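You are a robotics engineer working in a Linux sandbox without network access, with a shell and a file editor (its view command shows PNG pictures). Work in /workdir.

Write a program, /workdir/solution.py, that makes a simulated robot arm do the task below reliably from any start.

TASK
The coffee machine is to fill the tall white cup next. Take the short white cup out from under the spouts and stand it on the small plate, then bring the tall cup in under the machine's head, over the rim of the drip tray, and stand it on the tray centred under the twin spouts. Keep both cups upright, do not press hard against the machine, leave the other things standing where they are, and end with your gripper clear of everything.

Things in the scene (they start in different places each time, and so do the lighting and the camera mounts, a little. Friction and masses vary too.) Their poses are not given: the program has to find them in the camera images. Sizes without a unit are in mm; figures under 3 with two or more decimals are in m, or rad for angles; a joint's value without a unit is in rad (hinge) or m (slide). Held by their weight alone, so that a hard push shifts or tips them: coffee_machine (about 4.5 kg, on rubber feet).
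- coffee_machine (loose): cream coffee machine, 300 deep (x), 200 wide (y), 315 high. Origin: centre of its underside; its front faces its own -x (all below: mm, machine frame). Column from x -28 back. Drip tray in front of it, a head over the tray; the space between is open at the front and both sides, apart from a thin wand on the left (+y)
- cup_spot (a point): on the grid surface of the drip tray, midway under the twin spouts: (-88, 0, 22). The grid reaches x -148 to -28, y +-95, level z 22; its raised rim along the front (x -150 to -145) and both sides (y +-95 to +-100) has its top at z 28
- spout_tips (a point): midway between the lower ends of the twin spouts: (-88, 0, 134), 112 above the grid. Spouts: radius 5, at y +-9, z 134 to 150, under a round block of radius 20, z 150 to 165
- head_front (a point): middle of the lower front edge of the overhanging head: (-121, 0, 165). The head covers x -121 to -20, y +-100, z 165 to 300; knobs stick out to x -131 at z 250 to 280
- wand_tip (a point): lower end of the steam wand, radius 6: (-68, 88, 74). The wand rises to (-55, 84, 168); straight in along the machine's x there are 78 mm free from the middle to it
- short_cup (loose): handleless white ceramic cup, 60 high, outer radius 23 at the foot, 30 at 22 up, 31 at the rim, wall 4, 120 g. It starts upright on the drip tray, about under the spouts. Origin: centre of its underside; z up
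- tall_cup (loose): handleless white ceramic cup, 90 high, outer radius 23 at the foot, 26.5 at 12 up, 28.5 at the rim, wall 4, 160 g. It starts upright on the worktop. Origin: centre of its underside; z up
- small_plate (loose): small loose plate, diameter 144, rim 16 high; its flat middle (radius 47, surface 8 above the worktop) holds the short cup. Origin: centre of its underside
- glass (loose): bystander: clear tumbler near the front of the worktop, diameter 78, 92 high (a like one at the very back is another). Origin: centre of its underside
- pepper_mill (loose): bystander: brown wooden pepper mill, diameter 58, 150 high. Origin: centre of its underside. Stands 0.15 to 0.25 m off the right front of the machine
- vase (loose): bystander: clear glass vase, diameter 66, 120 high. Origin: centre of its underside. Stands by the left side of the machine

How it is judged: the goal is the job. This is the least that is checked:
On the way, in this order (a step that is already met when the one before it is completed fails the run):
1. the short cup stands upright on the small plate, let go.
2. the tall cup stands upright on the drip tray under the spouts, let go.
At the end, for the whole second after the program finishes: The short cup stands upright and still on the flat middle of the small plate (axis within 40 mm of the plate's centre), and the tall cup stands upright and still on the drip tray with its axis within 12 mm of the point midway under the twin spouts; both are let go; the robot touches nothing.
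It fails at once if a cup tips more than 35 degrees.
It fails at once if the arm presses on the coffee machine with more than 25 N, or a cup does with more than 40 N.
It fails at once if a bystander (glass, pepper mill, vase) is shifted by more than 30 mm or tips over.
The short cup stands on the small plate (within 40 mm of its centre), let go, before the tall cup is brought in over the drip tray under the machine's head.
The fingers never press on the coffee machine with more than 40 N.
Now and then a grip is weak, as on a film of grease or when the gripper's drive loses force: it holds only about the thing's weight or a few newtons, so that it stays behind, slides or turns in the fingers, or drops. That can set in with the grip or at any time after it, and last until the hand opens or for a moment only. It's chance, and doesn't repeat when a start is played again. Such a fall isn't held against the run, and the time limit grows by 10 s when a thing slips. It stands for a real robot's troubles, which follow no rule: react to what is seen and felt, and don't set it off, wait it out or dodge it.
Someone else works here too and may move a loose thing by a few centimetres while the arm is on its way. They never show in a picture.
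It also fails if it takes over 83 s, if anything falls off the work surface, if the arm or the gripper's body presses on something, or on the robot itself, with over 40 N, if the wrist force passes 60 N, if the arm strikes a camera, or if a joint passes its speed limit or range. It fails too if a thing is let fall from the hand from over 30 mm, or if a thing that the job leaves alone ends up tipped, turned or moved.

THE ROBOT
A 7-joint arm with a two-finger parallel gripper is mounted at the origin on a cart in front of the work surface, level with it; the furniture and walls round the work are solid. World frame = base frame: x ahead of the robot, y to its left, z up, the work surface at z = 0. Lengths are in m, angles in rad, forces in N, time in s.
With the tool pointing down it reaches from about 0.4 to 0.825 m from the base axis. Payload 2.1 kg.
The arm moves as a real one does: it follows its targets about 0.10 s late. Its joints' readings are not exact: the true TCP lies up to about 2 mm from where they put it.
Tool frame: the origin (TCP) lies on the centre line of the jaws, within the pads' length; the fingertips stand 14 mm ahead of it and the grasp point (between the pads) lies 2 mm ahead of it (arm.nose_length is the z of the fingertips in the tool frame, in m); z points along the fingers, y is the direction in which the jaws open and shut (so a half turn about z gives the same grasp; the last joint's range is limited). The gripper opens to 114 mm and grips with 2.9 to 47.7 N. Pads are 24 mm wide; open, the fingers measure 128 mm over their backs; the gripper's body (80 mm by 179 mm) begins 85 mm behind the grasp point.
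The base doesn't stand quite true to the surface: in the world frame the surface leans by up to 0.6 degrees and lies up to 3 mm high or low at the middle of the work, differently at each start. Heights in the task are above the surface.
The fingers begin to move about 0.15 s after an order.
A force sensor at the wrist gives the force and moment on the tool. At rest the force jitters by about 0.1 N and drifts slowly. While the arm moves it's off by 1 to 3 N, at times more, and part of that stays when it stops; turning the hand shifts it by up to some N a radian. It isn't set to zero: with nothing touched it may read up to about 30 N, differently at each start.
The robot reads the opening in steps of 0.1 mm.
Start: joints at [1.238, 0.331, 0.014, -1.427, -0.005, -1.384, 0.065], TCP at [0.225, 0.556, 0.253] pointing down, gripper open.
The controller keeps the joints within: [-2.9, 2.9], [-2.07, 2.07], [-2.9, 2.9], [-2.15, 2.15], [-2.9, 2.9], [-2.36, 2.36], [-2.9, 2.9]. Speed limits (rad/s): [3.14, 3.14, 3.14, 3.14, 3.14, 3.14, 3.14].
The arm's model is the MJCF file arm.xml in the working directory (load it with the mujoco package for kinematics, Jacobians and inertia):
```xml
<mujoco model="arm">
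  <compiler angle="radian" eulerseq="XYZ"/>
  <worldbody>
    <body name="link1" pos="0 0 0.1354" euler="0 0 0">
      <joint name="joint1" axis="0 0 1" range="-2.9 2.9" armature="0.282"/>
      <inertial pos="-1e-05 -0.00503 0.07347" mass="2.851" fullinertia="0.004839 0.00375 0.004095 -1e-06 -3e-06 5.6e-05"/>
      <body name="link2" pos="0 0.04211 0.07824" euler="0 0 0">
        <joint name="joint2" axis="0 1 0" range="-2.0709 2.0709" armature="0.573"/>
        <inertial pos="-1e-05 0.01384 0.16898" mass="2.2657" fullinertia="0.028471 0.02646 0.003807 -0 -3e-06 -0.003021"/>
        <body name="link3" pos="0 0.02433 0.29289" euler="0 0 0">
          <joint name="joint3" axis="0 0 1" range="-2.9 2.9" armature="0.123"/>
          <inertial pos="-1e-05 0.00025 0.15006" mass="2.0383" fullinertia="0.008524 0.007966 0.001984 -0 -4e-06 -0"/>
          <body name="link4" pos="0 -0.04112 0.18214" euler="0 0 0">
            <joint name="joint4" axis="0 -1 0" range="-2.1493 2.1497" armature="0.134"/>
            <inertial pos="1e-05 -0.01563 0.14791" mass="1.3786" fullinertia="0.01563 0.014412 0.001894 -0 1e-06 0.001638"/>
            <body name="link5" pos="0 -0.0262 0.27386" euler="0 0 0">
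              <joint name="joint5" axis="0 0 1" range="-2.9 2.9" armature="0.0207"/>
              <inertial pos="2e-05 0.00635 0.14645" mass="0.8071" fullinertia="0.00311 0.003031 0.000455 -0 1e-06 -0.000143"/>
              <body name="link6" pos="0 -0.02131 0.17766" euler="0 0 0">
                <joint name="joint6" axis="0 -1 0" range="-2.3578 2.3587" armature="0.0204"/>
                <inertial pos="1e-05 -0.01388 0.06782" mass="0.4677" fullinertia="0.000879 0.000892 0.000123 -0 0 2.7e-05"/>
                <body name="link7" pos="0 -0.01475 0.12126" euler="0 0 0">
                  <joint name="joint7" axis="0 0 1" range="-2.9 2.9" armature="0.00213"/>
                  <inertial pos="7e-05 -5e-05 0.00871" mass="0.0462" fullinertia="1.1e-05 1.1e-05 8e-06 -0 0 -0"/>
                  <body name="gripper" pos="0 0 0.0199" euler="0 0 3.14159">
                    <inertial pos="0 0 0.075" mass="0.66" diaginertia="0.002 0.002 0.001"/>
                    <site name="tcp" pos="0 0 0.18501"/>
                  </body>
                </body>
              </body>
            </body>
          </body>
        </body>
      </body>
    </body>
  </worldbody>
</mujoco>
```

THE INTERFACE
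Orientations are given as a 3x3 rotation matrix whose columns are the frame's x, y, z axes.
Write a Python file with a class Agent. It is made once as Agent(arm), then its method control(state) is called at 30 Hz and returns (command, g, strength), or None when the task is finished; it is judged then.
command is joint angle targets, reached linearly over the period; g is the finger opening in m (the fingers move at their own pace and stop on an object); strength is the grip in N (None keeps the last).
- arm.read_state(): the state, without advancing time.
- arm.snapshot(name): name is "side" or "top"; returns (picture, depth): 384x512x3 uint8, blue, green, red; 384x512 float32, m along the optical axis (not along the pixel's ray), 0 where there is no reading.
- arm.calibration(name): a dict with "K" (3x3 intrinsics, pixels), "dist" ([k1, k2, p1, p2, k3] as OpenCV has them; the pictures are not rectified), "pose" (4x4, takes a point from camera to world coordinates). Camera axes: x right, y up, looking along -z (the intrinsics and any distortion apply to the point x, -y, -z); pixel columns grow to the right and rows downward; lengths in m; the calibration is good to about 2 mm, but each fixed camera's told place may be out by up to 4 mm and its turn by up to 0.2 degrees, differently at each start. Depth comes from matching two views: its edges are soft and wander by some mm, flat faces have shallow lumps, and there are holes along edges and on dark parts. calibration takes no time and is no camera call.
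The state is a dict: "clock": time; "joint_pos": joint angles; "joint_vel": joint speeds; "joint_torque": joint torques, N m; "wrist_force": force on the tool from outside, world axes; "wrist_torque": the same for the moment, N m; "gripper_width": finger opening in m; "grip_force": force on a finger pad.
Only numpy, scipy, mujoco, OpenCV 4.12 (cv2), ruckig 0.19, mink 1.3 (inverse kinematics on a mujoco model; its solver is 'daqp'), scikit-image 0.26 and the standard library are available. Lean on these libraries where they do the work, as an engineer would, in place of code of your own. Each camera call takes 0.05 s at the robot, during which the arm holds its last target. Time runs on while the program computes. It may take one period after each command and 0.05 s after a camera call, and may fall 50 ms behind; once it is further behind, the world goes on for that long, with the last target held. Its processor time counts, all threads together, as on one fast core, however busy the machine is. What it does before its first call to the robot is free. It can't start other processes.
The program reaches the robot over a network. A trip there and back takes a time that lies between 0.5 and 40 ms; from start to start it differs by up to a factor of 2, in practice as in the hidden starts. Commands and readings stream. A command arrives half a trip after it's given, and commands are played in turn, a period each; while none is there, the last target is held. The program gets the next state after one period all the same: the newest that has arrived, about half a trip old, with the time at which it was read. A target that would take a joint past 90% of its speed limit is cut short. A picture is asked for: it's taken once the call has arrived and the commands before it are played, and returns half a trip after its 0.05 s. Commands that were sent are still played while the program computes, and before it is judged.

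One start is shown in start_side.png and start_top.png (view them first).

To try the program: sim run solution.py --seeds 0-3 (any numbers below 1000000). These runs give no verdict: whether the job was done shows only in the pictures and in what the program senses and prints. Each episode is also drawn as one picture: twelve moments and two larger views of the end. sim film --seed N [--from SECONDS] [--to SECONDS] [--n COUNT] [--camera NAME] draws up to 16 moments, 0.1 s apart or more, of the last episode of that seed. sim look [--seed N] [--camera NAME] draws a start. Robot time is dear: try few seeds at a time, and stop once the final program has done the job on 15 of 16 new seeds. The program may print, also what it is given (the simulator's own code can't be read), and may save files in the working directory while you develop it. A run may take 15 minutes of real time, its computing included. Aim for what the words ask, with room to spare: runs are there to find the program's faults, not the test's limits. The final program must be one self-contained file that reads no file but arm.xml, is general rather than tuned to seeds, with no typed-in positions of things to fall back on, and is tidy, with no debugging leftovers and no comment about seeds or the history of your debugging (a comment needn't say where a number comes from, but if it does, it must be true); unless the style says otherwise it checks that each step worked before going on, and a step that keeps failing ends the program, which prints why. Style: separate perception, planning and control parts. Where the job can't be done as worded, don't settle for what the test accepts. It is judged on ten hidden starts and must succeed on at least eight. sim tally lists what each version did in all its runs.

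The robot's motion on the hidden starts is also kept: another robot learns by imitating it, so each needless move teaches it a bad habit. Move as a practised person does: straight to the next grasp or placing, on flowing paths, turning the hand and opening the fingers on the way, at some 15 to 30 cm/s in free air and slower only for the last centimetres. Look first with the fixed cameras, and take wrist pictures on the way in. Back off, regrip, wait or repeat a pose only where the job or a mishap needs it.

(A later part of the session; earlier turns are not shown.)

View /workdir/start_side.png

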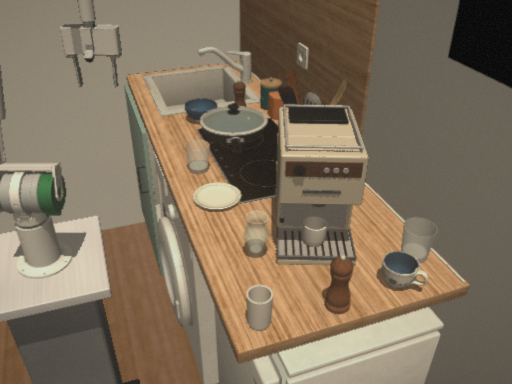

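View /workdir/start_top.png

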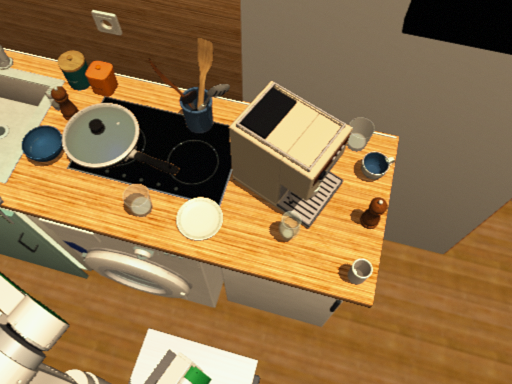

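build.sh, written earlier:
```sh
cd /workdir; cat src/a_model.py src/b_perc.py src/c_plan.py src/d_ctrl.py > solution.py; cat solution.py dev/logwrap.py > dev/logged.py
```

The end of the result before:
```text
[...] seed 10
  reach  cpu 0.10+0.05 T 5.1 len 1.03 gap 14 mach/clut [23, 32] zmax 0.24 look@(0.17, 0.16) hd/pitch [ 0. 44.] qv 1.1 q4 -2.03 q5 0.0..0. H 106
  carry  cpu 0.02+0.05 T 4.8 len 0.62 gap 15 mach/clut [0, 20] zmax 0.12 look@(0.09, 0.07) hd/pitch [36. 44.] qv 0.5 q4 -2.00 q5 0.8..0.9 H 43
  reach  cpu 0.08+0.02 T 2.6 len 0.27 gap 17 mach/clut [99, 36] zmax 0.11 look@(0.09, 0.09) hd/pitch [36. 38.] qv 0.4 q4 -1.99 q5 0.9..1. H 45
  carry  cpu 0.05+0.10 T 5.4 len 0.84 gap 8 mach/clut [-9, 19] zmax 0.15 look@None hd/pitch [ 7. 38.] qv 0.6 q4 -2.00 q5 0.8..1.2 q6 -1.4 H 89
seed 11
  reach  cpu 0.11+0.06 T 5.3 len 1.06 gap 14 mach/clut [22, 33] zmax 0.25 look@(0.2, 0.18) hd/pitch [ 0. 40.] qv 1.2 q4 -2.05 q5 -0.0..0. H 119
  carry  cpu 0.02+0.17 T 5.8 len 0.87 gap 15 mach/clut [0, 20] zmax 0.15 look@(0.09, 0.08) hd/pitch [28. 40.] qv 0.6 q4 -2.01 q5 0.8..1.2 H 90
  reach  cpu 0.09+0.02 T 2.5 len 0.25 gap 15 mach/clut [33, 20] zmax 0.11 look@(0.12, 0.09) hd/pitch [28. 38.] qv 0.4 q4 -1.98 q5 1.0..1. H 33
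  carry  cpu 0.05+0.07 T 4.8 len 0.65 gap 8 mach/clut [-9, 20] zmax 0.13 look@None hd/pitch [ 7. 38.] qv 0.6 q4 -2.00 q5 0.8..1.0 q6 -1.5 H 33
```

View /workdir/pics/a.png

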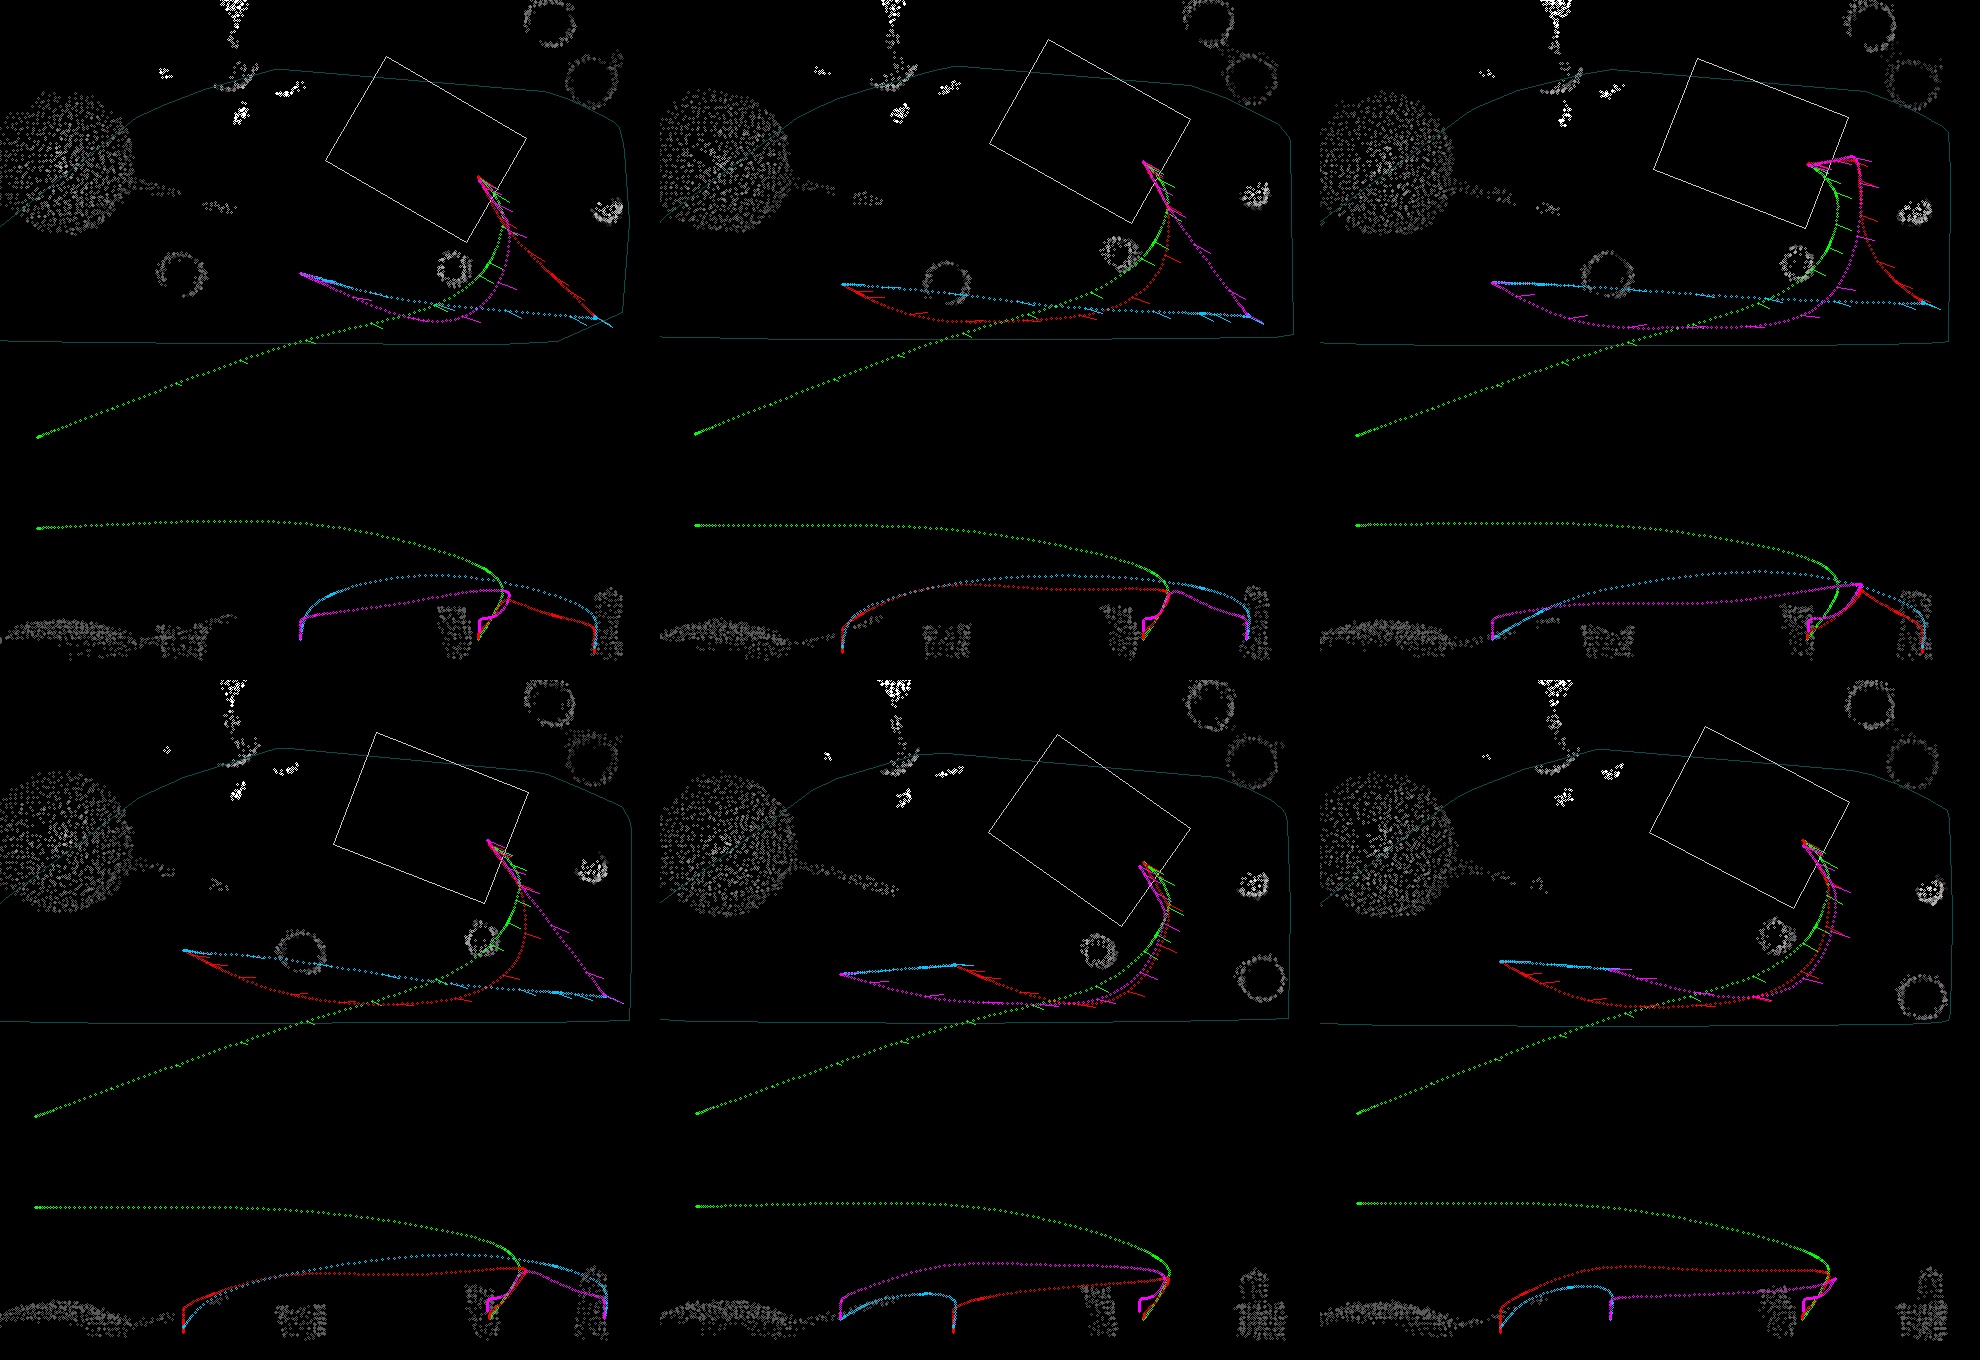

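```bash
cd /workdir; sed -i 's/WRIST_REACH = (0.478, 0.87) /WRIST_REACH = (0.46, 0.87)  /' src/c_plan.py; sh build.sh; cat > dev/t_stress.py <<'E'
import sys,time,os;sys.path.insert(0,'/workdir/dev');os.chdir('/workdir')
from common import load
exec(open('solution.py').read())
rob=Robot();rng=np.random.default_rng(0);rows=[]
for i in range(12):
  d=load(i);sc=Scene({n:d[n+'_cal'] for n in('side','top')});q0=d['state']['joint_pos'];rob.surface=np.eye(4)
  rob.surface=sc.survey({n:d[n][0] for n in('side','top')},rob.spheres(q0,.114));pl=Planner(rob,sc);M=sc.machine;c0=dict(sc.cups);p0=sc.plate.copy()
  for k in range(6):
    r=lambda a:np.r_[rng.uniform(-a,a,2),0]*(k>0)
    sc.cups={SHORT:c0[SHORT]+r(.012),TALL:c0[TALL]+r(.025)};sc.plate=p0+r(.025);q=q0;out=[]
    try:
      p=rob.pose(q)
      for cup,dest in((SHORT,sc.plate),(TALL,M.cup_spot)):
        g=pl.grasp(cup,dest);h=Hand.holding(cup)
        for hand in(Hand(),h):
          if hand.cup: p=pl.best_pose(dest,h,g[4:],g[3]);P=pl.path(q,pl.way_out(g,h,dest),pl.way_in(p,h,g),h)
          else: P=pl.path(q,p[None] if cup is SHORT else pl.way_out(p,hand,g),pl.way_in(g,hand,p),hand,Watch.cup(cup,sc.cups[cup]));assert P.look is not None
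          W=[];q4=0;err=0;a=np.arange(12)*np.pi/6
          for pp in P.poses[::2]:
            q=rob.solve(pp,q);q4=min(q4,q[3]);err=max(err,np.linalg.norm((rob.pose(q)-pp)[:3]));b=rob.data.body('link6');Pt=np.vstack([np.c_[.037*np.cos(a),0*a+y,.037*np.sin(a)] for y in(-.03,.02,.082)])
            W.append(M.distance(rob.to_surface(b.xpos+Pt@b.xmat.reshape(3,3).T))[0].min())
          c,rr=Hand(hand.opening).spheres_at(P.poses);rr=np.tile(rr,len(c));G=[x[1].min() if len(x[1]) else .099 for x in pl.gaps(c.reshape(-1,3),rr,cup)]
          out.append([min(W)*1e3,G[0]*1e3,G[1]*1e3+5,q4*1e3,-err*1e3,-1e3*pl.overhang(P.poses)[0].max() if hand.cup else 99])
        sc.cups[cup]=dest
      o=np.min(out,0);rows.append(o)
      if k==0 or o[:3].min()<9: print(i,k,o.round(0),np.argmin(out,0)[:3])
    except StepFailed as e: print(i,k,'FAIL',len(out),e,sc.cups[TALL],sc.plate)
print('housing machine clutter q4 err edge');print(np.percentile(rows,[0,10,50],axis=0).round(1))
E
OMP_NUM_THREADS=1 python dev/t_stress.py
```

```text
0 0 [   22.    15.    25. -2072.    -0.    12.] [2 3 3]
1 0 [   25.    14.    20. -2075.    -0.    41.] [2 0 3]
1 2 [   26.     9.    18. -2076.    -0.    20.] [3 0 2]
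1 5 [   29.     6.    17. -2075.    -0.    63.] [2 0 2]
2 0 [  106.    18.    16. -2098.    -0.    29.] [0 0 2]
3 0 [   81.    15.    21. -2100.    -0.    27.] [3 3 2]
4 0 [   91.    10.    13. -2085.    -0.    31.] [3 3 0]
5 0 [   87.    22.    20. -2084.    -0.    30.] [3 0 3]
6 0 [   94.    17.    21. -2089.    -0.    33.] [0 0 0]
7 0 [   29.    10.    26. -2098.    -0.    29.] [1 3 1]
7 1 [    9.     9.    23. -2095.    -0.    29.] [1 2 1]
8 0 [   78.    15.    19. -2081.    -0.    27.] [2 3 2]
8 5 [   95.     9.    19. -2083.    -0.    27.] [2 0 2]
9 0 [   93.    15.    17. -2084.    -0.    26.] [2 3 2]
9 4 [  109.     8.    20. -2085.    -0.    28.] [0 0 1]
10 0 [   53.    15.    25. -2076.    -0.    30.] [1 3 3]
11 0 [   45.    15.    26. -2094.    -0.    29.] [2 3 1]
housing machine clutter q4 err edge
[[    8.9     5.9    10.7 -2102.     -0.      9.7]
 [   21.3    10.2    16.  -2098.     -0.     21.5]
 [   80.4    14.5    20.5 -2085.     -0.     28.3]]
```

```bash
cd /workdir; PYTHONPATH=dev python - <<'E'
from ed import *
s=open('src/c_plan.py').read()
s=sub(s,"WRIST_REACH = (0.46, 0.87)  ","WRIST_REACH = (0.467, 0.87) ")
open('src/c_plan.py','w').write(s)
s=open('src/d_ctrl.py').read()
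s=sub(s,'''    def in_place(self, cup):
        return np.linalg.norm((self.scene.cups[cup] - self.destination(cup))[:2]) < ALLOWED_MISS[cup]
''','''    def miss(self, cup):
        return np.linalg.norm((self.scene.cups[cup] - self.destination(cup))[:2])

    def in_place(self, cup):
        return self.miss(cup) < ALLOWED_MISS[cup]
''')
s=s[:s.index("    def withdraw")]+'''    def withdraw(self):
        """Take the open hand away, if it is still round a cup."""
        head = self.way_out()
        if len(head) > 1:
            yield from self.follow(self.planner.path(self.command, head, head[-1:] + 0.03 * UP, self.hand))

    def inspect_unseen(self):
        for cup in (TALL, SHORT):
            if cup in self.unseen:
                yield from self.inspect(cup)

    def attempt(self):
        """Do whatever is still to be done, in order, and check the result."""
        yield from self.inspect_unseen()
        for cup in (SHORT, TALL):
            if not self.in_place(cup):
                yield from self.reach(cup)
                yield from self.carry(cup)
                yield from self.release()
        yield from self.inspect_unseen()
        for cup in (SHORT, TALL):
            if not self.in_place(cup):
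                raise Mishap(f"the {cup.name} stands {self.miss(cup) / MM:.0f} mm from its place")
        yield from self.withdraw()

    def run(self):
        self.command = self.state["joint_pos"].copy()
        self.robot.surface = self.scene.survey(*self.pictures())
        self.pose = self.robot.pose(self.command)
        for attempts_left in reversed(range(ATTEMPTS)):
            try:
                yield from self.attempt()
                break
            except Mishap as mishap:
                print(f"At {self.state['clock']:.1f} s {mishap}.")
                yield from self.recover()
                if not attempts_left:
                    raise StepFailed(f"{ATTEMPTS} attempts have failed, the last because {mishap}") from None
        print(f"Done: the short cup is seen {self.miss(SHORT) / MM:.0f} mm from the middle of the plate, "
              f"the tall cup {self.miss(TALL) / MM:.0f} mm from the point under the spouts.")
'''
open('src/d_ctrl.py','w').write(s)
E
sh build.sh; OMP_NUM_THREADS=1 python dev/t_stress.py | tail -5; awk 'length>120' solution.py; cat src/c_plan.py src/d_ctrl.py | head -420
```

```bash
cd /workdir; echo '[]' > dev/faults.json; sim run dev/logged.py --seeds 20-23
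```

```text
11 0 [   45.    15.    27. -2077.    -0.    32.] [2 3 3]
housing machine clutter q4 err edge
[[    8.2     5.9     6.2 -2084.4    -0.      9.7]
 [   13.6     9.1    15.4 -2082.1    -0.     21.5]
 [   79.2    14.5    20.3 -2068.1    -0.     28.4]]
# =========================================================================== planning

ROOM, TIGHT = 35 * MM, 12 * MM      # clearance aimed for, and clearance that is strongly avoided
CLOUD_ERROR = 5 * MM                # extra berth for things known only as a point cloud
WRIST_REACH = (0.467, 0.87)         # comfortable distances from the shoulder to the wrist
POSE_SCALE = np.array([1, 1, 1, 0.2, 0.2])      # metres that a unit of each coordinate counts for
UP = np.array([0, 0, 1.0, 0, 0])
OPEN = 100 * MM                     # finger opening round a cup
HOVER = 12 * MM                     # height of a cup as it travels over the tray
OVERSHOOT = 9 * MM                  # how far below the expected height a cup is lowered to feel for it
SLIDE = 35 * MM                     # how far a cup can slide down before it leaves the fingers
CRUISE, CARRY_SPEED, NEAR_SPEED = 0.29, 0.25, 0.085
LOOK_SPEED, FEEL_SPEED, TOUCH_SPEED = 0.035, 0.05, 0.02
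ACCELERATION, JOINT_SPEED = 0.55, 1.6


@dataclass
class Hand:
    """The finger opening and, when a cup is held, its foot as (ahead, left, up) of the grasp point."""
    opening: float = OPEN
    cup: Cup = None
    foot: np.ndarray = None
    slipping: bool = False

    @classmethod
    def holding(cls, cup):
        return cls(2 * cup.radius(cup.grip_height), cup, np.array([0, 0, -cup.grip_height]))

    def foot_at(self, pose):
        return pose[:3] + yaw_matrix(pose[3]) @ self.foot

    def pose_for(self, foot, heading, pitch):
        return np.r_[foot - yaw_matrix(heading) @ self.foot, heading, pitch]

    def spheres_at(self, poses):
        """Centres (pose, sphere, xyz) and radii of spheres that fill the hand and outline its cup."""
        spheres = hand_spheres(self.opening)
        offsets, radii = spheres[:, :3] @ hand_axes(poses).transpose(0, 2, 1), spheres[:, 3]
        if self.cup is not None:
            level = hand_axes(poses * [1, 1, 1, 1, 0])[..., ::-1] * [1, -1, 1]
            outline = (self.cup.outline() + self.foot) @ level.transpose(0, 2, 1)
            offsets, radii = np.hstack([offsets, outline]), np.r_[radii, np.zeros(outline.shape[1])]
        return poses[:, None, :3] + offsets, radii


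@dataclass
class Watch:
    """Points to look at on the way: the share that must be in sight, and the least way still to go."""
    points: np.ndarray
    share: float = 0.8
    distance: float = 0.08

    @classmethod
    def cup(cls, cup, foot, spread=0.0):
        return cls(foot + np.vstack([ring(cup.radii[-1] + spread, z, 8) for z in (cup.height / 2, cup.height)]))


class Path:
    """A timed movement: one hand pose for each control period, and the period at which to look."""

    def __init__(self, poses, look=None):
        self.poses, self.look = poses, look

    def shift_end(self, index, shift):
        """Bend what is left after `index`, so that the end moves by `shift`."""
        travel = arc_lengths(self.poses[index:])
        share = np.clip(travel / (0.5 * travel[-1] + 1e-9), 0, 1)
        self.poses[index:] += (share ** 2 * (3 - 2 * share))[:, None] * shift


def arc_lengths(poses):
    return np.r_[0, np.cumsum(np.linalg.norm(np.diff(poses, axis=0) * POSE_SCALE, axis=1))]


def resample(at, knots, values):
    return np.column_stack([np.interp(at, knots, column) for column in values.T])


def spline_basis(points, samples):
    """The matrix that takes the control points of a clamped B-spline to samples along it."""
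    degree = min(3, points - 1)
    knots = np.r_[[0] * degree, np.linspace(0, 1, points - degree + 1), [1] * degree]
    return BSpline(knots, np.eye(points), degree)(np.linspace(0, 1, samples))


def timed(poses, limit):
    """Poses at every control period along a curve, under a speed limit at each of its points."""
    travel = arc_lengths(poses)
    steps = np.diff(travel) + 1e-9
    tangents = np.diff(poses, axis=0) * POSE_SCALE / steps[:, None]
    bends = np.linalg.norm(np.diff(tangents, axis=0), axis=1) / steps[1:]
    speed = np.minimum(limit, np.r_[0, np.sqrt(ACCELERATION / (bends + 1e-6)), 0])
    for i in range(1, len(speed)):
        speed[i] = min(speed[i], np.sqrt(speed[i - 1] ** 2 + 2 * ACCELERATION * steps[i - 1]))
    for i in range(len(speed) - 2, -1, -1):
        speed[i] = min(speed[i], np.sqrt(speed[i + 1] ** 2 + 2 * ACCELERATION * steps[i]))
    times = np.r_[0, np.cumsum(2 * steps / (speed[1:] + speed[:-1]))]
    progress = np.interp(np.arange(-2 * DT, times[-1] + 4 * DT, DT), times, travel)
    progress = ndimage.convolve1d(progress, np.array([1, 2, 3, 4, 3, 2, 1]) / 16, mode="nearest")
    return resample(progress, travel, poses), progress


def carrying_limit(poses, hand):
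    """Speed limits on the way to setting a cup down: slow wherever its foot may touch."""
    height = poses[:, 2] - poses[-1, 2] - OVERSHOOT
    remaining = arc_lengths(poses[::-1])[::-1]
    limit = np.where(hand.slipping & (remaining < OVERSHOOT + SLIDE), FEEL_SPEED, CARRY_SPEED)
    return np.where((height < 7 * MM) & (remaining < 0.03), TOUCH_SPEED, limit)


class Planner:
    """Chooses grasps and finds short, smooth paths that keep clear of everything in the scene."""

    def __init__(self, robot, scene):
        self.robot, self.scene = robot, scene

    # ---- clearance

    def gaps(self, centres, radii, ignore):
        """For each kind of obstacle: indices of the spheres near it, their gaps and the ways out."""
        scene = self.scene
        near = np.flatnonzero(scene.machine.covers(centres, radii + ROOM))
        distance, away = scene.machine.distance(centres[near])
        yield near, distance - radii[near], away
        near = np.flatnonzero(centres[:, 2] - radii < 0.3)
        distance, index = scene.clutter_tree.query(centres[near], distance_upper_bound=ROOM + 0.025)
        near, distance, index = (values[np.isfinite(distance)] for values in (near, distance, index))
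        away = (centres[near] - scene.clutter_tree.data[index]) / distance[:, None]
        yield near, distance - radii[near] - CLOUD_ERROR, away
        near = np.flatnonzero(centres[:, 2] - radii < ROOM)
        yield near, centres[near, 2] - radii[near], np.tile([0.0, 0, 1], (len(near), 1))
        standing = [(foot, cup.radii[-1], cup.height) for cup, foot in scene.cups.items() if cup is not ignore]
        for foot, radius, height in standing + [(scene.plate, PLATE_RADIUS, PLATE_RIM - PLATE_FLOOR)]:
            local = centres - foot
            outward = np.hypot(local[:, 0], local[:, 1]) + 1e-9
            near = np.flatnonzero((outward - radii < radius + ROOM) & (local[:, 2] - radii < height + ROOM))
            local, outward = local[near], outward[near]
            side, top = outward - radius, local[:, 2] - height
            away = np.c_[local[:, :2] * (np.maximum(side, 0) / outward)[:, None], np.maximum(top, 1e-6)]
            length = np.linalg.norm(away, axis=1)
            yield near, length + np.minimum(np.maximum(side, top), 0) - radii[near], away / length[:, None]

    def strain(self, poses, hand, ignore=None):
        """For each pose: how cramped it is, the gradient of that in (x, y, z, heading), the least gap."""
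        centres, radii = hand.spheres_at(poses)
        count = len(radii)
        centres, radii = centres.reshape(-1, 3), np.tile(radii, len(poses))
        terms, least = [], np.full(len(poses), ROOM)
        for near, gap, away in self.gaps(centres, radii, hand.cup or ignore):
            np.minimum.at(least, near // count, gap)
            excess = np.maximum(ROOM - gap, 0) + 4 * np.maximum(TIGHT - gap, 0)
            terms.append((near // count, centres[near], excess, -away * np.where(gap < TIGHT, 5, 1)[:, None]))
        every = np.arange(len(poses))
        wrists = poses[:, :3] - WRIST_BEHIND * hand_axes(poses)[..., 2]
        reach = np.linalg.norm(wrists - self.robot.shoulder, axis=1)
        excess = 4 * (reach - np.clip(reach, *WRIST_REACH))
        terms.append((every, wrists, excess, 4 * (wrists - self.robot.shoulder) / reach[:, None]))
        if hand.cup is not None:
            terms += [(every, poses[:, :3], excess, slope) for excess, slope in self.carrying_terms(poses, hand)]
        total, gradient = np.full(len(poses), 1e-12), np.zeros((len(poses), 4))
        for index, points, excess, slope in terms:
            lever = points - poses[index, :3]
            turning = lever[:, 0] * slope[:, 1] - lever[:, 1] * slope[:, 0]
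            np.add.at(total, index, excess ** 2)
            np.add.at(gradient, index, excess[:, None] * np.c_[slope, turning])
        total = np.sqrt(total)
        return total, gradient / total[:, None], least

    def carrying_terms(self, poses, hand):
        """A cup is best carried low, over the worktop and not over other things."""
        overhang, outward = self.overhang(poses)
        yield 2.5 * np.maximum(overhang + 0.032, 0), 2.5 * outward
        yield 0.35 * (poses[:, 2] + hand.foot[2]), np.tile([0, 0, 0.35], (len(poses), 1))
        tree = self.scene.footprint_tree
        below = [(tree.data[tree.query(poses[:, :2])[1]], 0.042)]
        below += [(foot[:2], 0.07) for cup, foot in self.scene.cups.items() if cup is not hand.cup]
        for centre, radius in below:
            away = np.c_[poses[:, :2] - centre, np.zeros(len(poses))]
            distance = np.linalg.norm(away, axis=1) + 1e-9
            yield 1.5 * np.maximum(radius - distance, 0), -1.5 * away / distance[:, None]

    def overhang(self, poses):
        """How far each pose is beyond the worktop's edge, and the outward direction there."""
        corners = self.scene.worktop
        normals = (np.roll(corners, -1, 0) - corners)[:, ::-1] * [1, -1]
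        normals /= np.linalg.norm(normals, axis=1, keepdims=True)
        beyond = poses[:, :2] @ normals.T - (corners * normals).sum(1)
        return beyond.max(1), np.c_[normals[beyond.argmax(1)], np.zeros(len(poses))]

    # ---- the first and last centimetres

    def legs(self, pose, hand):
        """Candidate ways out from a pose at a cup, as control points; a way in is one reversed."""
        share = np.array([0.25, 0.5, 0.75, 1.0])
        if not self.scene.machine.covers(pose[:3], 0.02):
            share = share[1::2]
            shapes = ([(0, 0, 0.04 if hand.slipping else 0.025, 1)] if hand.cup else
                      [(0.05, 0, 0.03, 1), (0.035, 0, 0.045, 1), (0.01, 0, 0.055, 1)])
        elif hand.cup:
            climbs = ((0.04, 3.5), (0.055, 4)) if hand.cup is TALL else ((0.04, 2), (0.06, 3), (0.06, 1.5))
            shapes = [(0.08, left, *climb) for left in (-0.04, 0, 0.025, 0.05) for climb in climbs]
        else:
            shapes = [(0.075, left, rise, power) for left in (-0.03, 0, 0.02, 0.04)
                      for rise, power in ((0.05, 1), (0.07, 1.5), (0.085, 1))]
        lift, bend = (HOVER, 1) if hand.cup else (0, 2)
        offsets = np.array([np.c_[-back * share, left * share ** bend, lift + rise * share ** power]
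                            for back, left, rise, power in shapes])
        legs = np.tile(pose, (len(shapes), len(share), 1))
        legs[..., :3] += offsets @ yaw_matrix(pose[3]).T
        return legs

    def leg_costs(self, poses, hand, towards=None):
        """For each pose at a cup, the cost of its best way out, and that way."""
        legs = np.array([self.legs(pose, hand) for pose in poses])
        costs = (self.strain(legs.reshape(-1, 5), hand)[0] ** 2).reshape(legs.shape[:3]).sum(2)
        if towards is not None:
            costs += 0.04 * np.linalg.norm(legs[:, :, -1, :2] - towards[:2], axis=2)
        return costs.min(1), legs[np.arange(len(poses)), costs.argmin(1)]

    def way_out(self, pose, hand, towards=None):
        leg = self.leg_costs([pose], hand, towards)[1][0]
        lifts = [0, 0.4 * HOVER, HOVER] if hand.cup else [0]
        return np.vstack([pose + np.outer(lifts, UP), leg])

    def way_in(self, pose, hand, coming_from):
        way = self.way_out(pose, hand, coming_from)[::-1]
        return np.vstack([way, pose - OVERSHOOT * UP]) if hand.cup else way

    def best_pose(self, foot, holding, pitches, heading_hint):
        """The hand pose at a cup's place that has most room, with and without the cup in hand."""
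        machine = self.scene.machine
        turns = (-7, 0, 7) if machine.covers(foot, 0.02) else range(-48, 73, 4)
        poses = np.array([holding.pose_for(foot, machine.yaw + np.radians(turn), pitch)
                          for turn in turns for pitch in pitches])
        costs = 3 * self.strain(poses, Hand())[0] ** 2 + 0.004 * (poses[:, 3] - heading_hint) ** 2
        poses, costs = poses[np.argsort(costs)[:6]], np.sort(costs)[:6]
        costs += self.leg_costs(poses, Hand())[0] + self.leg_costs(poses, holding)[0]
        return poses[costs.argmin()]

    def grasp(self, cup, destination):
        """The grasp pose. Its pitch is kept to the end, so it has to suit the machine."""
        foot, holding, machine = self.scene.cups[cup], Hand.holding(cup), self.scene.machine
        pitches = np.radians((40, 44, 48) if cup is SHORT else (38, 41))
        if machine.covers(destination) and not machine.covers(foot):
            pitches = self.best_pose(destination, holding, pitches, machine.yaw)[4:]
        return self.best_pose(foot, holding, pitches, machine.yaw)

    def resting_pose(self, pose, hand):
        """The nearest pose at which the cup in hand can be stood on something flat."""
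        scene, foot = self.scene, hand.foot_at(pose)
        steps = np.arange(-10, 11) * 0.02
        feet = foot * [1, 1, 0] + np.array([(x, y, 0) for x in steps for y in steps])
        free = ((self.overhang(feet)[0] < -0.028) & ~scene.machine.covers(feet, 0.04)
                & (scene.footprint_tree.query(feet[:, :2])[0] > 0.045))
        for centre in [scene.plate] + [other for cup, other in scene.cups.items() if cup is not hand.cup]:
            free &= np.linalg.norm((feet - centre)[:, :2], axis=1) > PLATE_RADIUS + 0.032
        feet = feet[free]
        if hand.cup is SHORT:
            on_tray = np.clip(scene.machine.local(foot), [-0.112, -0.025, 0], [-0.07, 0.025, 0])
            feet = np.vstack([feet, scene.plate, scene.machine.placed(on_tray + [0, 0, Machine.CUP_SPOT[2]])])
        poses = np.array([hand.pose_for(place, *pose[3:]) for place in feet]).reshape(-1, 5)
        strain, _, gaps = self.strain(poses, Hand(), ignore=hand.cup)
        costs = np.linalg.norm((poses - pose)[:, :2], axis=1) + strain + (gaps < 4 * MM)
        costs -= 0.07 * np.all(feet == scene.plate, axis=1)     # the plate is worth a little extra way
        if not np.any(costs < 0.9):
            raise StepFailed(f"there is no room to put the {hand.cup.name} down")
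        return poses[costs.argmin()]

    # ---- whole movements

    def connect(self, head, tail, hand):
        """Control points from the end of `head` to the start of `tail`, pulled taut round obstacles."""
        start, end = head[-1], tail[0]
        span = np.linalg.norm((end - start) * POSE_SCALE) + 0.02
        count = int(np.clip(span / 0.09, 1, 7))
        share = np.linspace(0, 1, count + 2)[1:-1]
        lead = min(len(head), 2)
        points = np.vstack([head, start + share[:, None] * (end - start), tail])
        free = slice(len(head), len(head) + count)
        basis = spline_basis(len(points), 4 * len(points))
        basis = basis[basis[:, free].sum(1) > 0.05]
        unit = np.eye(len(points))[free.start - lead:free.stop + 2]
        elastic = np.vstack([np.diff(unit[lead - 1:-1], axis=0), 0.8 * np.diff(unit, 2, axis=0)])
        elastic *= np.sqrt((count + 1) / span)
        weight = np.sqrt(1200 * span / len(basis))
        cache = {}

        def residuals(values):
            points[free, :4] = values.reshape(-1, 4)
            strain, cache["slope"], _ = self.strain(basis @ points, hand)
            return np.r_[(elastic @ points[:, :4] * POSE_SCALE[:4]).ravel(), weight * strain]

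        def jacobian(_):
            slopes = weight * basis[:, free, None] * cache["slope"][:, None]
            return np.vstack([np.kron(elastic[:, free], np.diag(POSE_SCALE[:4])), slopes.reshape(len(basis), -1)])

        line, arch = points[free, :4].copy(), np.sin(np.pi * share) ** 0.5 * min(1, span / 0.35)
        for height in (0.21, 0.42):
            guess = line.copy()
            guess[:, 2] += arch * np.maximum(height - line[:, 2], 0)
            guess[:, 0] -= arch * np.maximum(line[:, 0] - self.scene.worktop[:, 0].min() - 0.03, 0) * (span > 0.3)
            guess = guess.ravel()
            change = least_squares(lambda x: residuals(guess + x), 0 * guess, jacobian, ftol=3e-3, max_nfev=30,
                                   x_scale=np.tile(0.05 / POSE_SCALE[:4], count)).x
            points[free, :4] = (guess + change).reshape(-1, 4)
            yield points.copy()

    def joint_path(self, poses, q):
        """Joint angles along poses, or None if the arm cannot follow them."""
        path = []
        for pose in poses:
            q = self.robot.solve(pose, q)
            path.append(q)
            if np.linalg.norm((self.robot.pose(q) - pose) * POSE_SCALE) > 4 * MM:
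                return None
        return np.array(path)

    def in_sight(self, watch, q, pose, hand):
        """Whether one of the cameras would see enough of the watched points past robot and machine."""
        target, spheres = watch.points, self.robot.spheres(q, hand.opening)
        if hand.cup:
            spheres = np.vstack([spheres, np.r_[hand.foot_at(pose) + [0, 0, hand.cup.height / 2], 0.035]])
        for camera in self.scene.cameras.values():
            rays = camera.centre - target
            rays /= np.linalg.norm(rays, axis=1, keepdims=True)
            offsets = spheres[None, :, :3] - target[:, None]
            along = np.maximum((offsets * rays[:, None]).sum(2), 0)
            hidden = ((offsets ** 2).sum(2) - along ** 2 < (spheres[:, 3] + 0.018) ** 2).any(1)
            probes = target[:, None] + rays[:, None] * np.linspace(0.03, 0.33, 11)[:, None]
            depth = self.scene.machine.distance(probes.reshape(-1, 3), Machine.FACES)[0]
            hidden |= (depth < 0).reshape(len(target), -1).any(1)
            if np.mean(~hidden) > watch.share:
                return True
        return False

    def free_curve(self, q, head, tail, hand):
        """Evenly spaced poses out along `head` and in along `tail`; every tenth with its gap and joints."""
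        best, best_gap = None, -CLOUD_ERROR
        for points in self.connect(head, tail, hand):
            poses = spline_basis(len(points), 400) @ points
            travel = arc_lengths(poses)
            poses = resample(np.linspace(0, travel[-1], int(travel[-1] / (2 * MM)) + 3), travel, poses)
            coarse = np.unique(np.r_[np.arange(0, len(poses), 10), len(poses) - 1])
            gaps = self.strain(poses[coarse], hand)[2]
            gap = gaps[2:-3].min(initial=ROOM)
            joints = self.joint_path(poses[coarse], q) if gap > best_gap else None
            if joints is not None:
                best, best_gap = (poses, coarse, gaps, joints), gap
            if best_gap > 2 * MM:
                break
        if best is None:
            raise StepFailed("no free path was found")
        return best

    def path(self, q, head, tail, hand, watch=None):
        """The timed movement out along `head` and in along `tail`, with a look as late as is useful."""
        poses, coarse, gaps, joints = self.free_curve(q, head, tail, hand)
        travel = arc_lengths(poses)
        remaining = travel[-1] - travel
        turning = np.abs(np.gradient(joints, travel[coarse], axis=0)).max(1)
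        limit = np.minimum(np.interp(gaps, (TIGHT, 2 * TIGHT), (NEAR_SPEED, CRUISE)), JOINT_SPEED / turning)
        limit = np.minimum(np.interp(travel, travel[coarse], limit),
                           np.interp(remaining, (0.03, 0.12), (NEAR_SPEED, CRUISE)))
        if hand.cup:
            limit = np.minimum(limit, carrying_limit(poses, hand))
        look = None
        if watch is not None:
            look = next((travel[i] for i, angles in zip(coarse[::-1], joints[::-1])
                         if remaining[i] > watch.distance and self.in_sight(watch, angles, poses[i], hand)), None)
        if look is not None:
            limit[np.abs(travel - look) < 3 * MM] = LOOK_SPEED
        poses, progress = timed(poses, limit)
        return Path(poses, None if look is None else int(np.searchsorted(progress, look)))

    def still_free(self, poses, hand):
        """Whether the rest of a path is clear, short of the last centimetres where it meets its aim."""
        poses = poses[arc_lengths(poses[::-1])[::-1] > 0.05][::3]
        return len(poses) == 0 or self.strain(poses, hand)[2].min() > 0

    def vantage(self, pose, q, watch):
        """The nearest roomy pose for the empty hand from which it leaves the watched points in sight."""
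        offsets = np.array([(-back, left, up) for back in (0.01, 0.05) for left in (0, 0.05, 0.1, 0.15, -0.06)
                            for up in (0.02, 0.06, 0.1, 0.15, 0.22)])
        offsets = offsets[np.argsort(np.linalg.norm(offsets, axis=1))]
        poses = pose + np.c_[offsets @ yaw_matrix(pose[3]).T, np.zeros((len(offsets), 2))]
        poses = poses[self.strain(poses, Hand())[0] < 0.02]
        for candidate in poses:
            if self.in_sight(watch, self.robot.solve(candidate, q, steps=5), candidate, Hand()):
                return candidate
        return poses[-1] if len(poses) else pose + 0.05 * UP

    def straight_path(self, start, end):
        poses = np.linspace(start, end, 40)
        return Path(timed(poses, np.full(len(poses), NEAR_SPEED))[0])

    def lowering_path(self, start, end, hand):
        """Down onto a place that is all but underneath the cup."""
        above = np.r_[end[:2], max(start[2], end[2] + MM), end[3:]]
        poses = spline_basis(4, 60) @ np.array([start, above, end, end - OVERSHOOT * UP])
        return Path(timed(poses, carrying_limit(poses, hand))[0])

    def nudge_path(self, start, end, hand):
        """A hop that moves a standing cup by a centimetre or two."""
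        lifts = np.array([0, HOVER / 2, HOVER, HOVER, HOVER / 2, 0, -OVERSHOOT])
        poses = spline_basis(7, 60) @ (np.array([start] * 3 + [end] * 4) + np.outer(lifts, UP))
        return Path(timed(poses, np.minimum(carrying_limit(poses, hand), NEAR_SPEED))[0])


# =========================================================================== control

GRIP = 22.0                     # N
BUMP, LANDING = 10.0, 3.0       # N: rises of the wrist force at a collision, and as a cup touches down
ALLOWED_MISS = {SHORT: 24 * MM, TALL: 8 * MM}
ATTEMPTS = 9


class Mishap(Exception):
    """Something went wrong that a fresh start on the cup can put right."""
```

```text
seed 20: ran (24.57 s, 0.53 s of it while the program computed)
  peaks (forces smoothed over 0.04 s; joint_speed as a share of its limit): {'wrist_N': 4.86, 'joint_speed': 0.42}; upsets: ['small_plate was moved 26 mm at 9.1 s']
  printed:
    4.0 look ['s', 't'] dM [ 0 -1  6] dP [0 0] dS [0 1] dT [-1  1]
    10.2 look ['t'] dM [0 0 2] dP [-24  16] dS [0 0] dT [0 0]
         held [-0.1  5.4]
    15.4 look ['s', 't'] dM [ 0  0 -3] dP [4 0] dS [6 2] dT [-3  0]
    19.0 look ['s'] dM [0 0 4] dP [0 0] dS [-1  0] dT [0 0]
         held [-0.7 -0.7]
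    23.2 look ['s', 't'] dM [ 0  0 -6] dP [-4 -4] dS [-1  0] dT [ 1 -1]
    Done: the short cup is seen 9 mm from the middle of the plate, the tall cup 3 mm from the point under the spouts.
    miss short 9 tall [-0.3 -3.3] | s w 61.4..61.4 gf 22.0..22.0 | t w 55.7..55.7 gf 22.0..22.0
    log /workdir/logs/227591341.pkl
seed 21: ran (24.79 s, 0.49 s of it while the program computed)
  peaks (forces smoothed over 0.04 s; joint_speed as a share of its limit): {'wrist_N': 3.52, 'joint_speed': 0.43}
  printed:
    4.0 look ['s', 't'] dM [ 0 -1  7] dP [-4  0] dS [0 0] dT [0 0]
    10.4 look ['t'] dM [ 0  0 -4] dP [0 0] dS [0 0] dT [0 0]
         held [-1.4  2.9]
    15.2 look ['s', 't'] dM [0 0 1] dP [4 0] dS [5 0] dT [0 0]
    19.0 look ['s'] dM [  0   1 -13] dP [0 0] dS [ 0 -2] dT [0 0]
         held [-0.4  3. ]
    23.4 look ['s', 't'] dM [ 0 -1  9] dP [0 0] dS [0 3] dT [0 1]
    Done: the short cup is seen 2 mm from the middle of the plate, the tall cup 1 mm from the point under the spouts.
    miss short 2 tall [1.4 0.2] | s w 61.3..61.3 gf 21.9..21.9 | t w 56.1..56.1 gf 22.0..22.0
    log /workdir/logs/227593509.pkl
seed 22: ran (24.28 s, 0.42 s of it while the program computed)
  peaks (forces smoothed over 0.04 s; joint_speed as a share of its limit): {'wrist_N': 4.13, 'joint_speed': 0.43}
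  printed:
    4.0 look ['s', 't'] dM [ 0 -1  8] dP [-4 -4] dS [ 2 -1] dT [-4  0]
    10.7 look ['t'] dM [ 0  0 -2] dP [0 0] dS [0 0] dT [ 2 -1]
         held [1.3 0.5]
    13.9 look ['s', 't'] dM [ 0  0 -4] dP [0 0] dS [ 3 -2] dT [-1 -2]
    18.6 look ['s'] dM [-1  0  2] dP [0 0] dS [-2  1] dT [0 0]
         held [-0.7  0.9]
    23.0 look ['s', 't'] dM [ 0  0 -4] dP [0 0] dS [-1  0] dT [2 1]
    Done: the short cup is seen 1 mm from the middle of the plate, the tall cup 3 mm from the point under the spouts.
    miss short 1 tall [ 2.3 -2.6] | s w 61.7..61.7 gf 22.0..22.0 | t w 54.8..54.8 gf 21.8..21.9
    log /workdir/logs/227596683.pkl
seed 23: ran (24.22 s, 0.41 s of it while the program computed)
  peaks (forces smoothed over 0.04 s; joint_speed as a share of its limit): {'wrist_N': 3.86, 'joint_speed': 0.4}; upsets: ['small_plate was moved 27 mm at 3.5 s']
  printed:
    4.2 look ['s', 't'] dM [-1 -1 -2] dP [20 16] dS [0 1] dT [0 0]
    8.3 look ['t'] dM [ 0  0 -7] dP [ 0 -4] dS [0 0] dT [1 0]
         held [ 5.9 -0.4]
    13.0 look ['s', 't'] dM [0 0 7] dP [0 4] dS [-2 -4] dT [-2  1]
    18.7 look ['s'] dM [0 1 1] dP [ 0 -4] dS [0 0] dT [0 0]
         held [-2.8  1.5]
    22.9 look ['s', 't'] dM [0 0 1] dP [0 0] dS [-2 -2] dT [-1  0]
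    Done: the short cup is seen 6 mm from the middle of the plate, the tall cup 1 mm from the point under the spouts.
    miss short 6 tall [0.5 0.3] | s w 61.0..61.0 gf 22.0..22.0 | t w 55.0..55.0 gf 21.9..21.9
    log /workdir/logs/227594611.pkl
seed 20 drawn, picture: /workdir/pics/film_32_20.png
seed 21 drawn, picture: /workdir/pics/film_32_21.png
seed 22 drawn, picture: /workdir/pics/film_32_22.png
seed 23 drawn, picture: /workdir/pics/film_32_23.png
4 run
```

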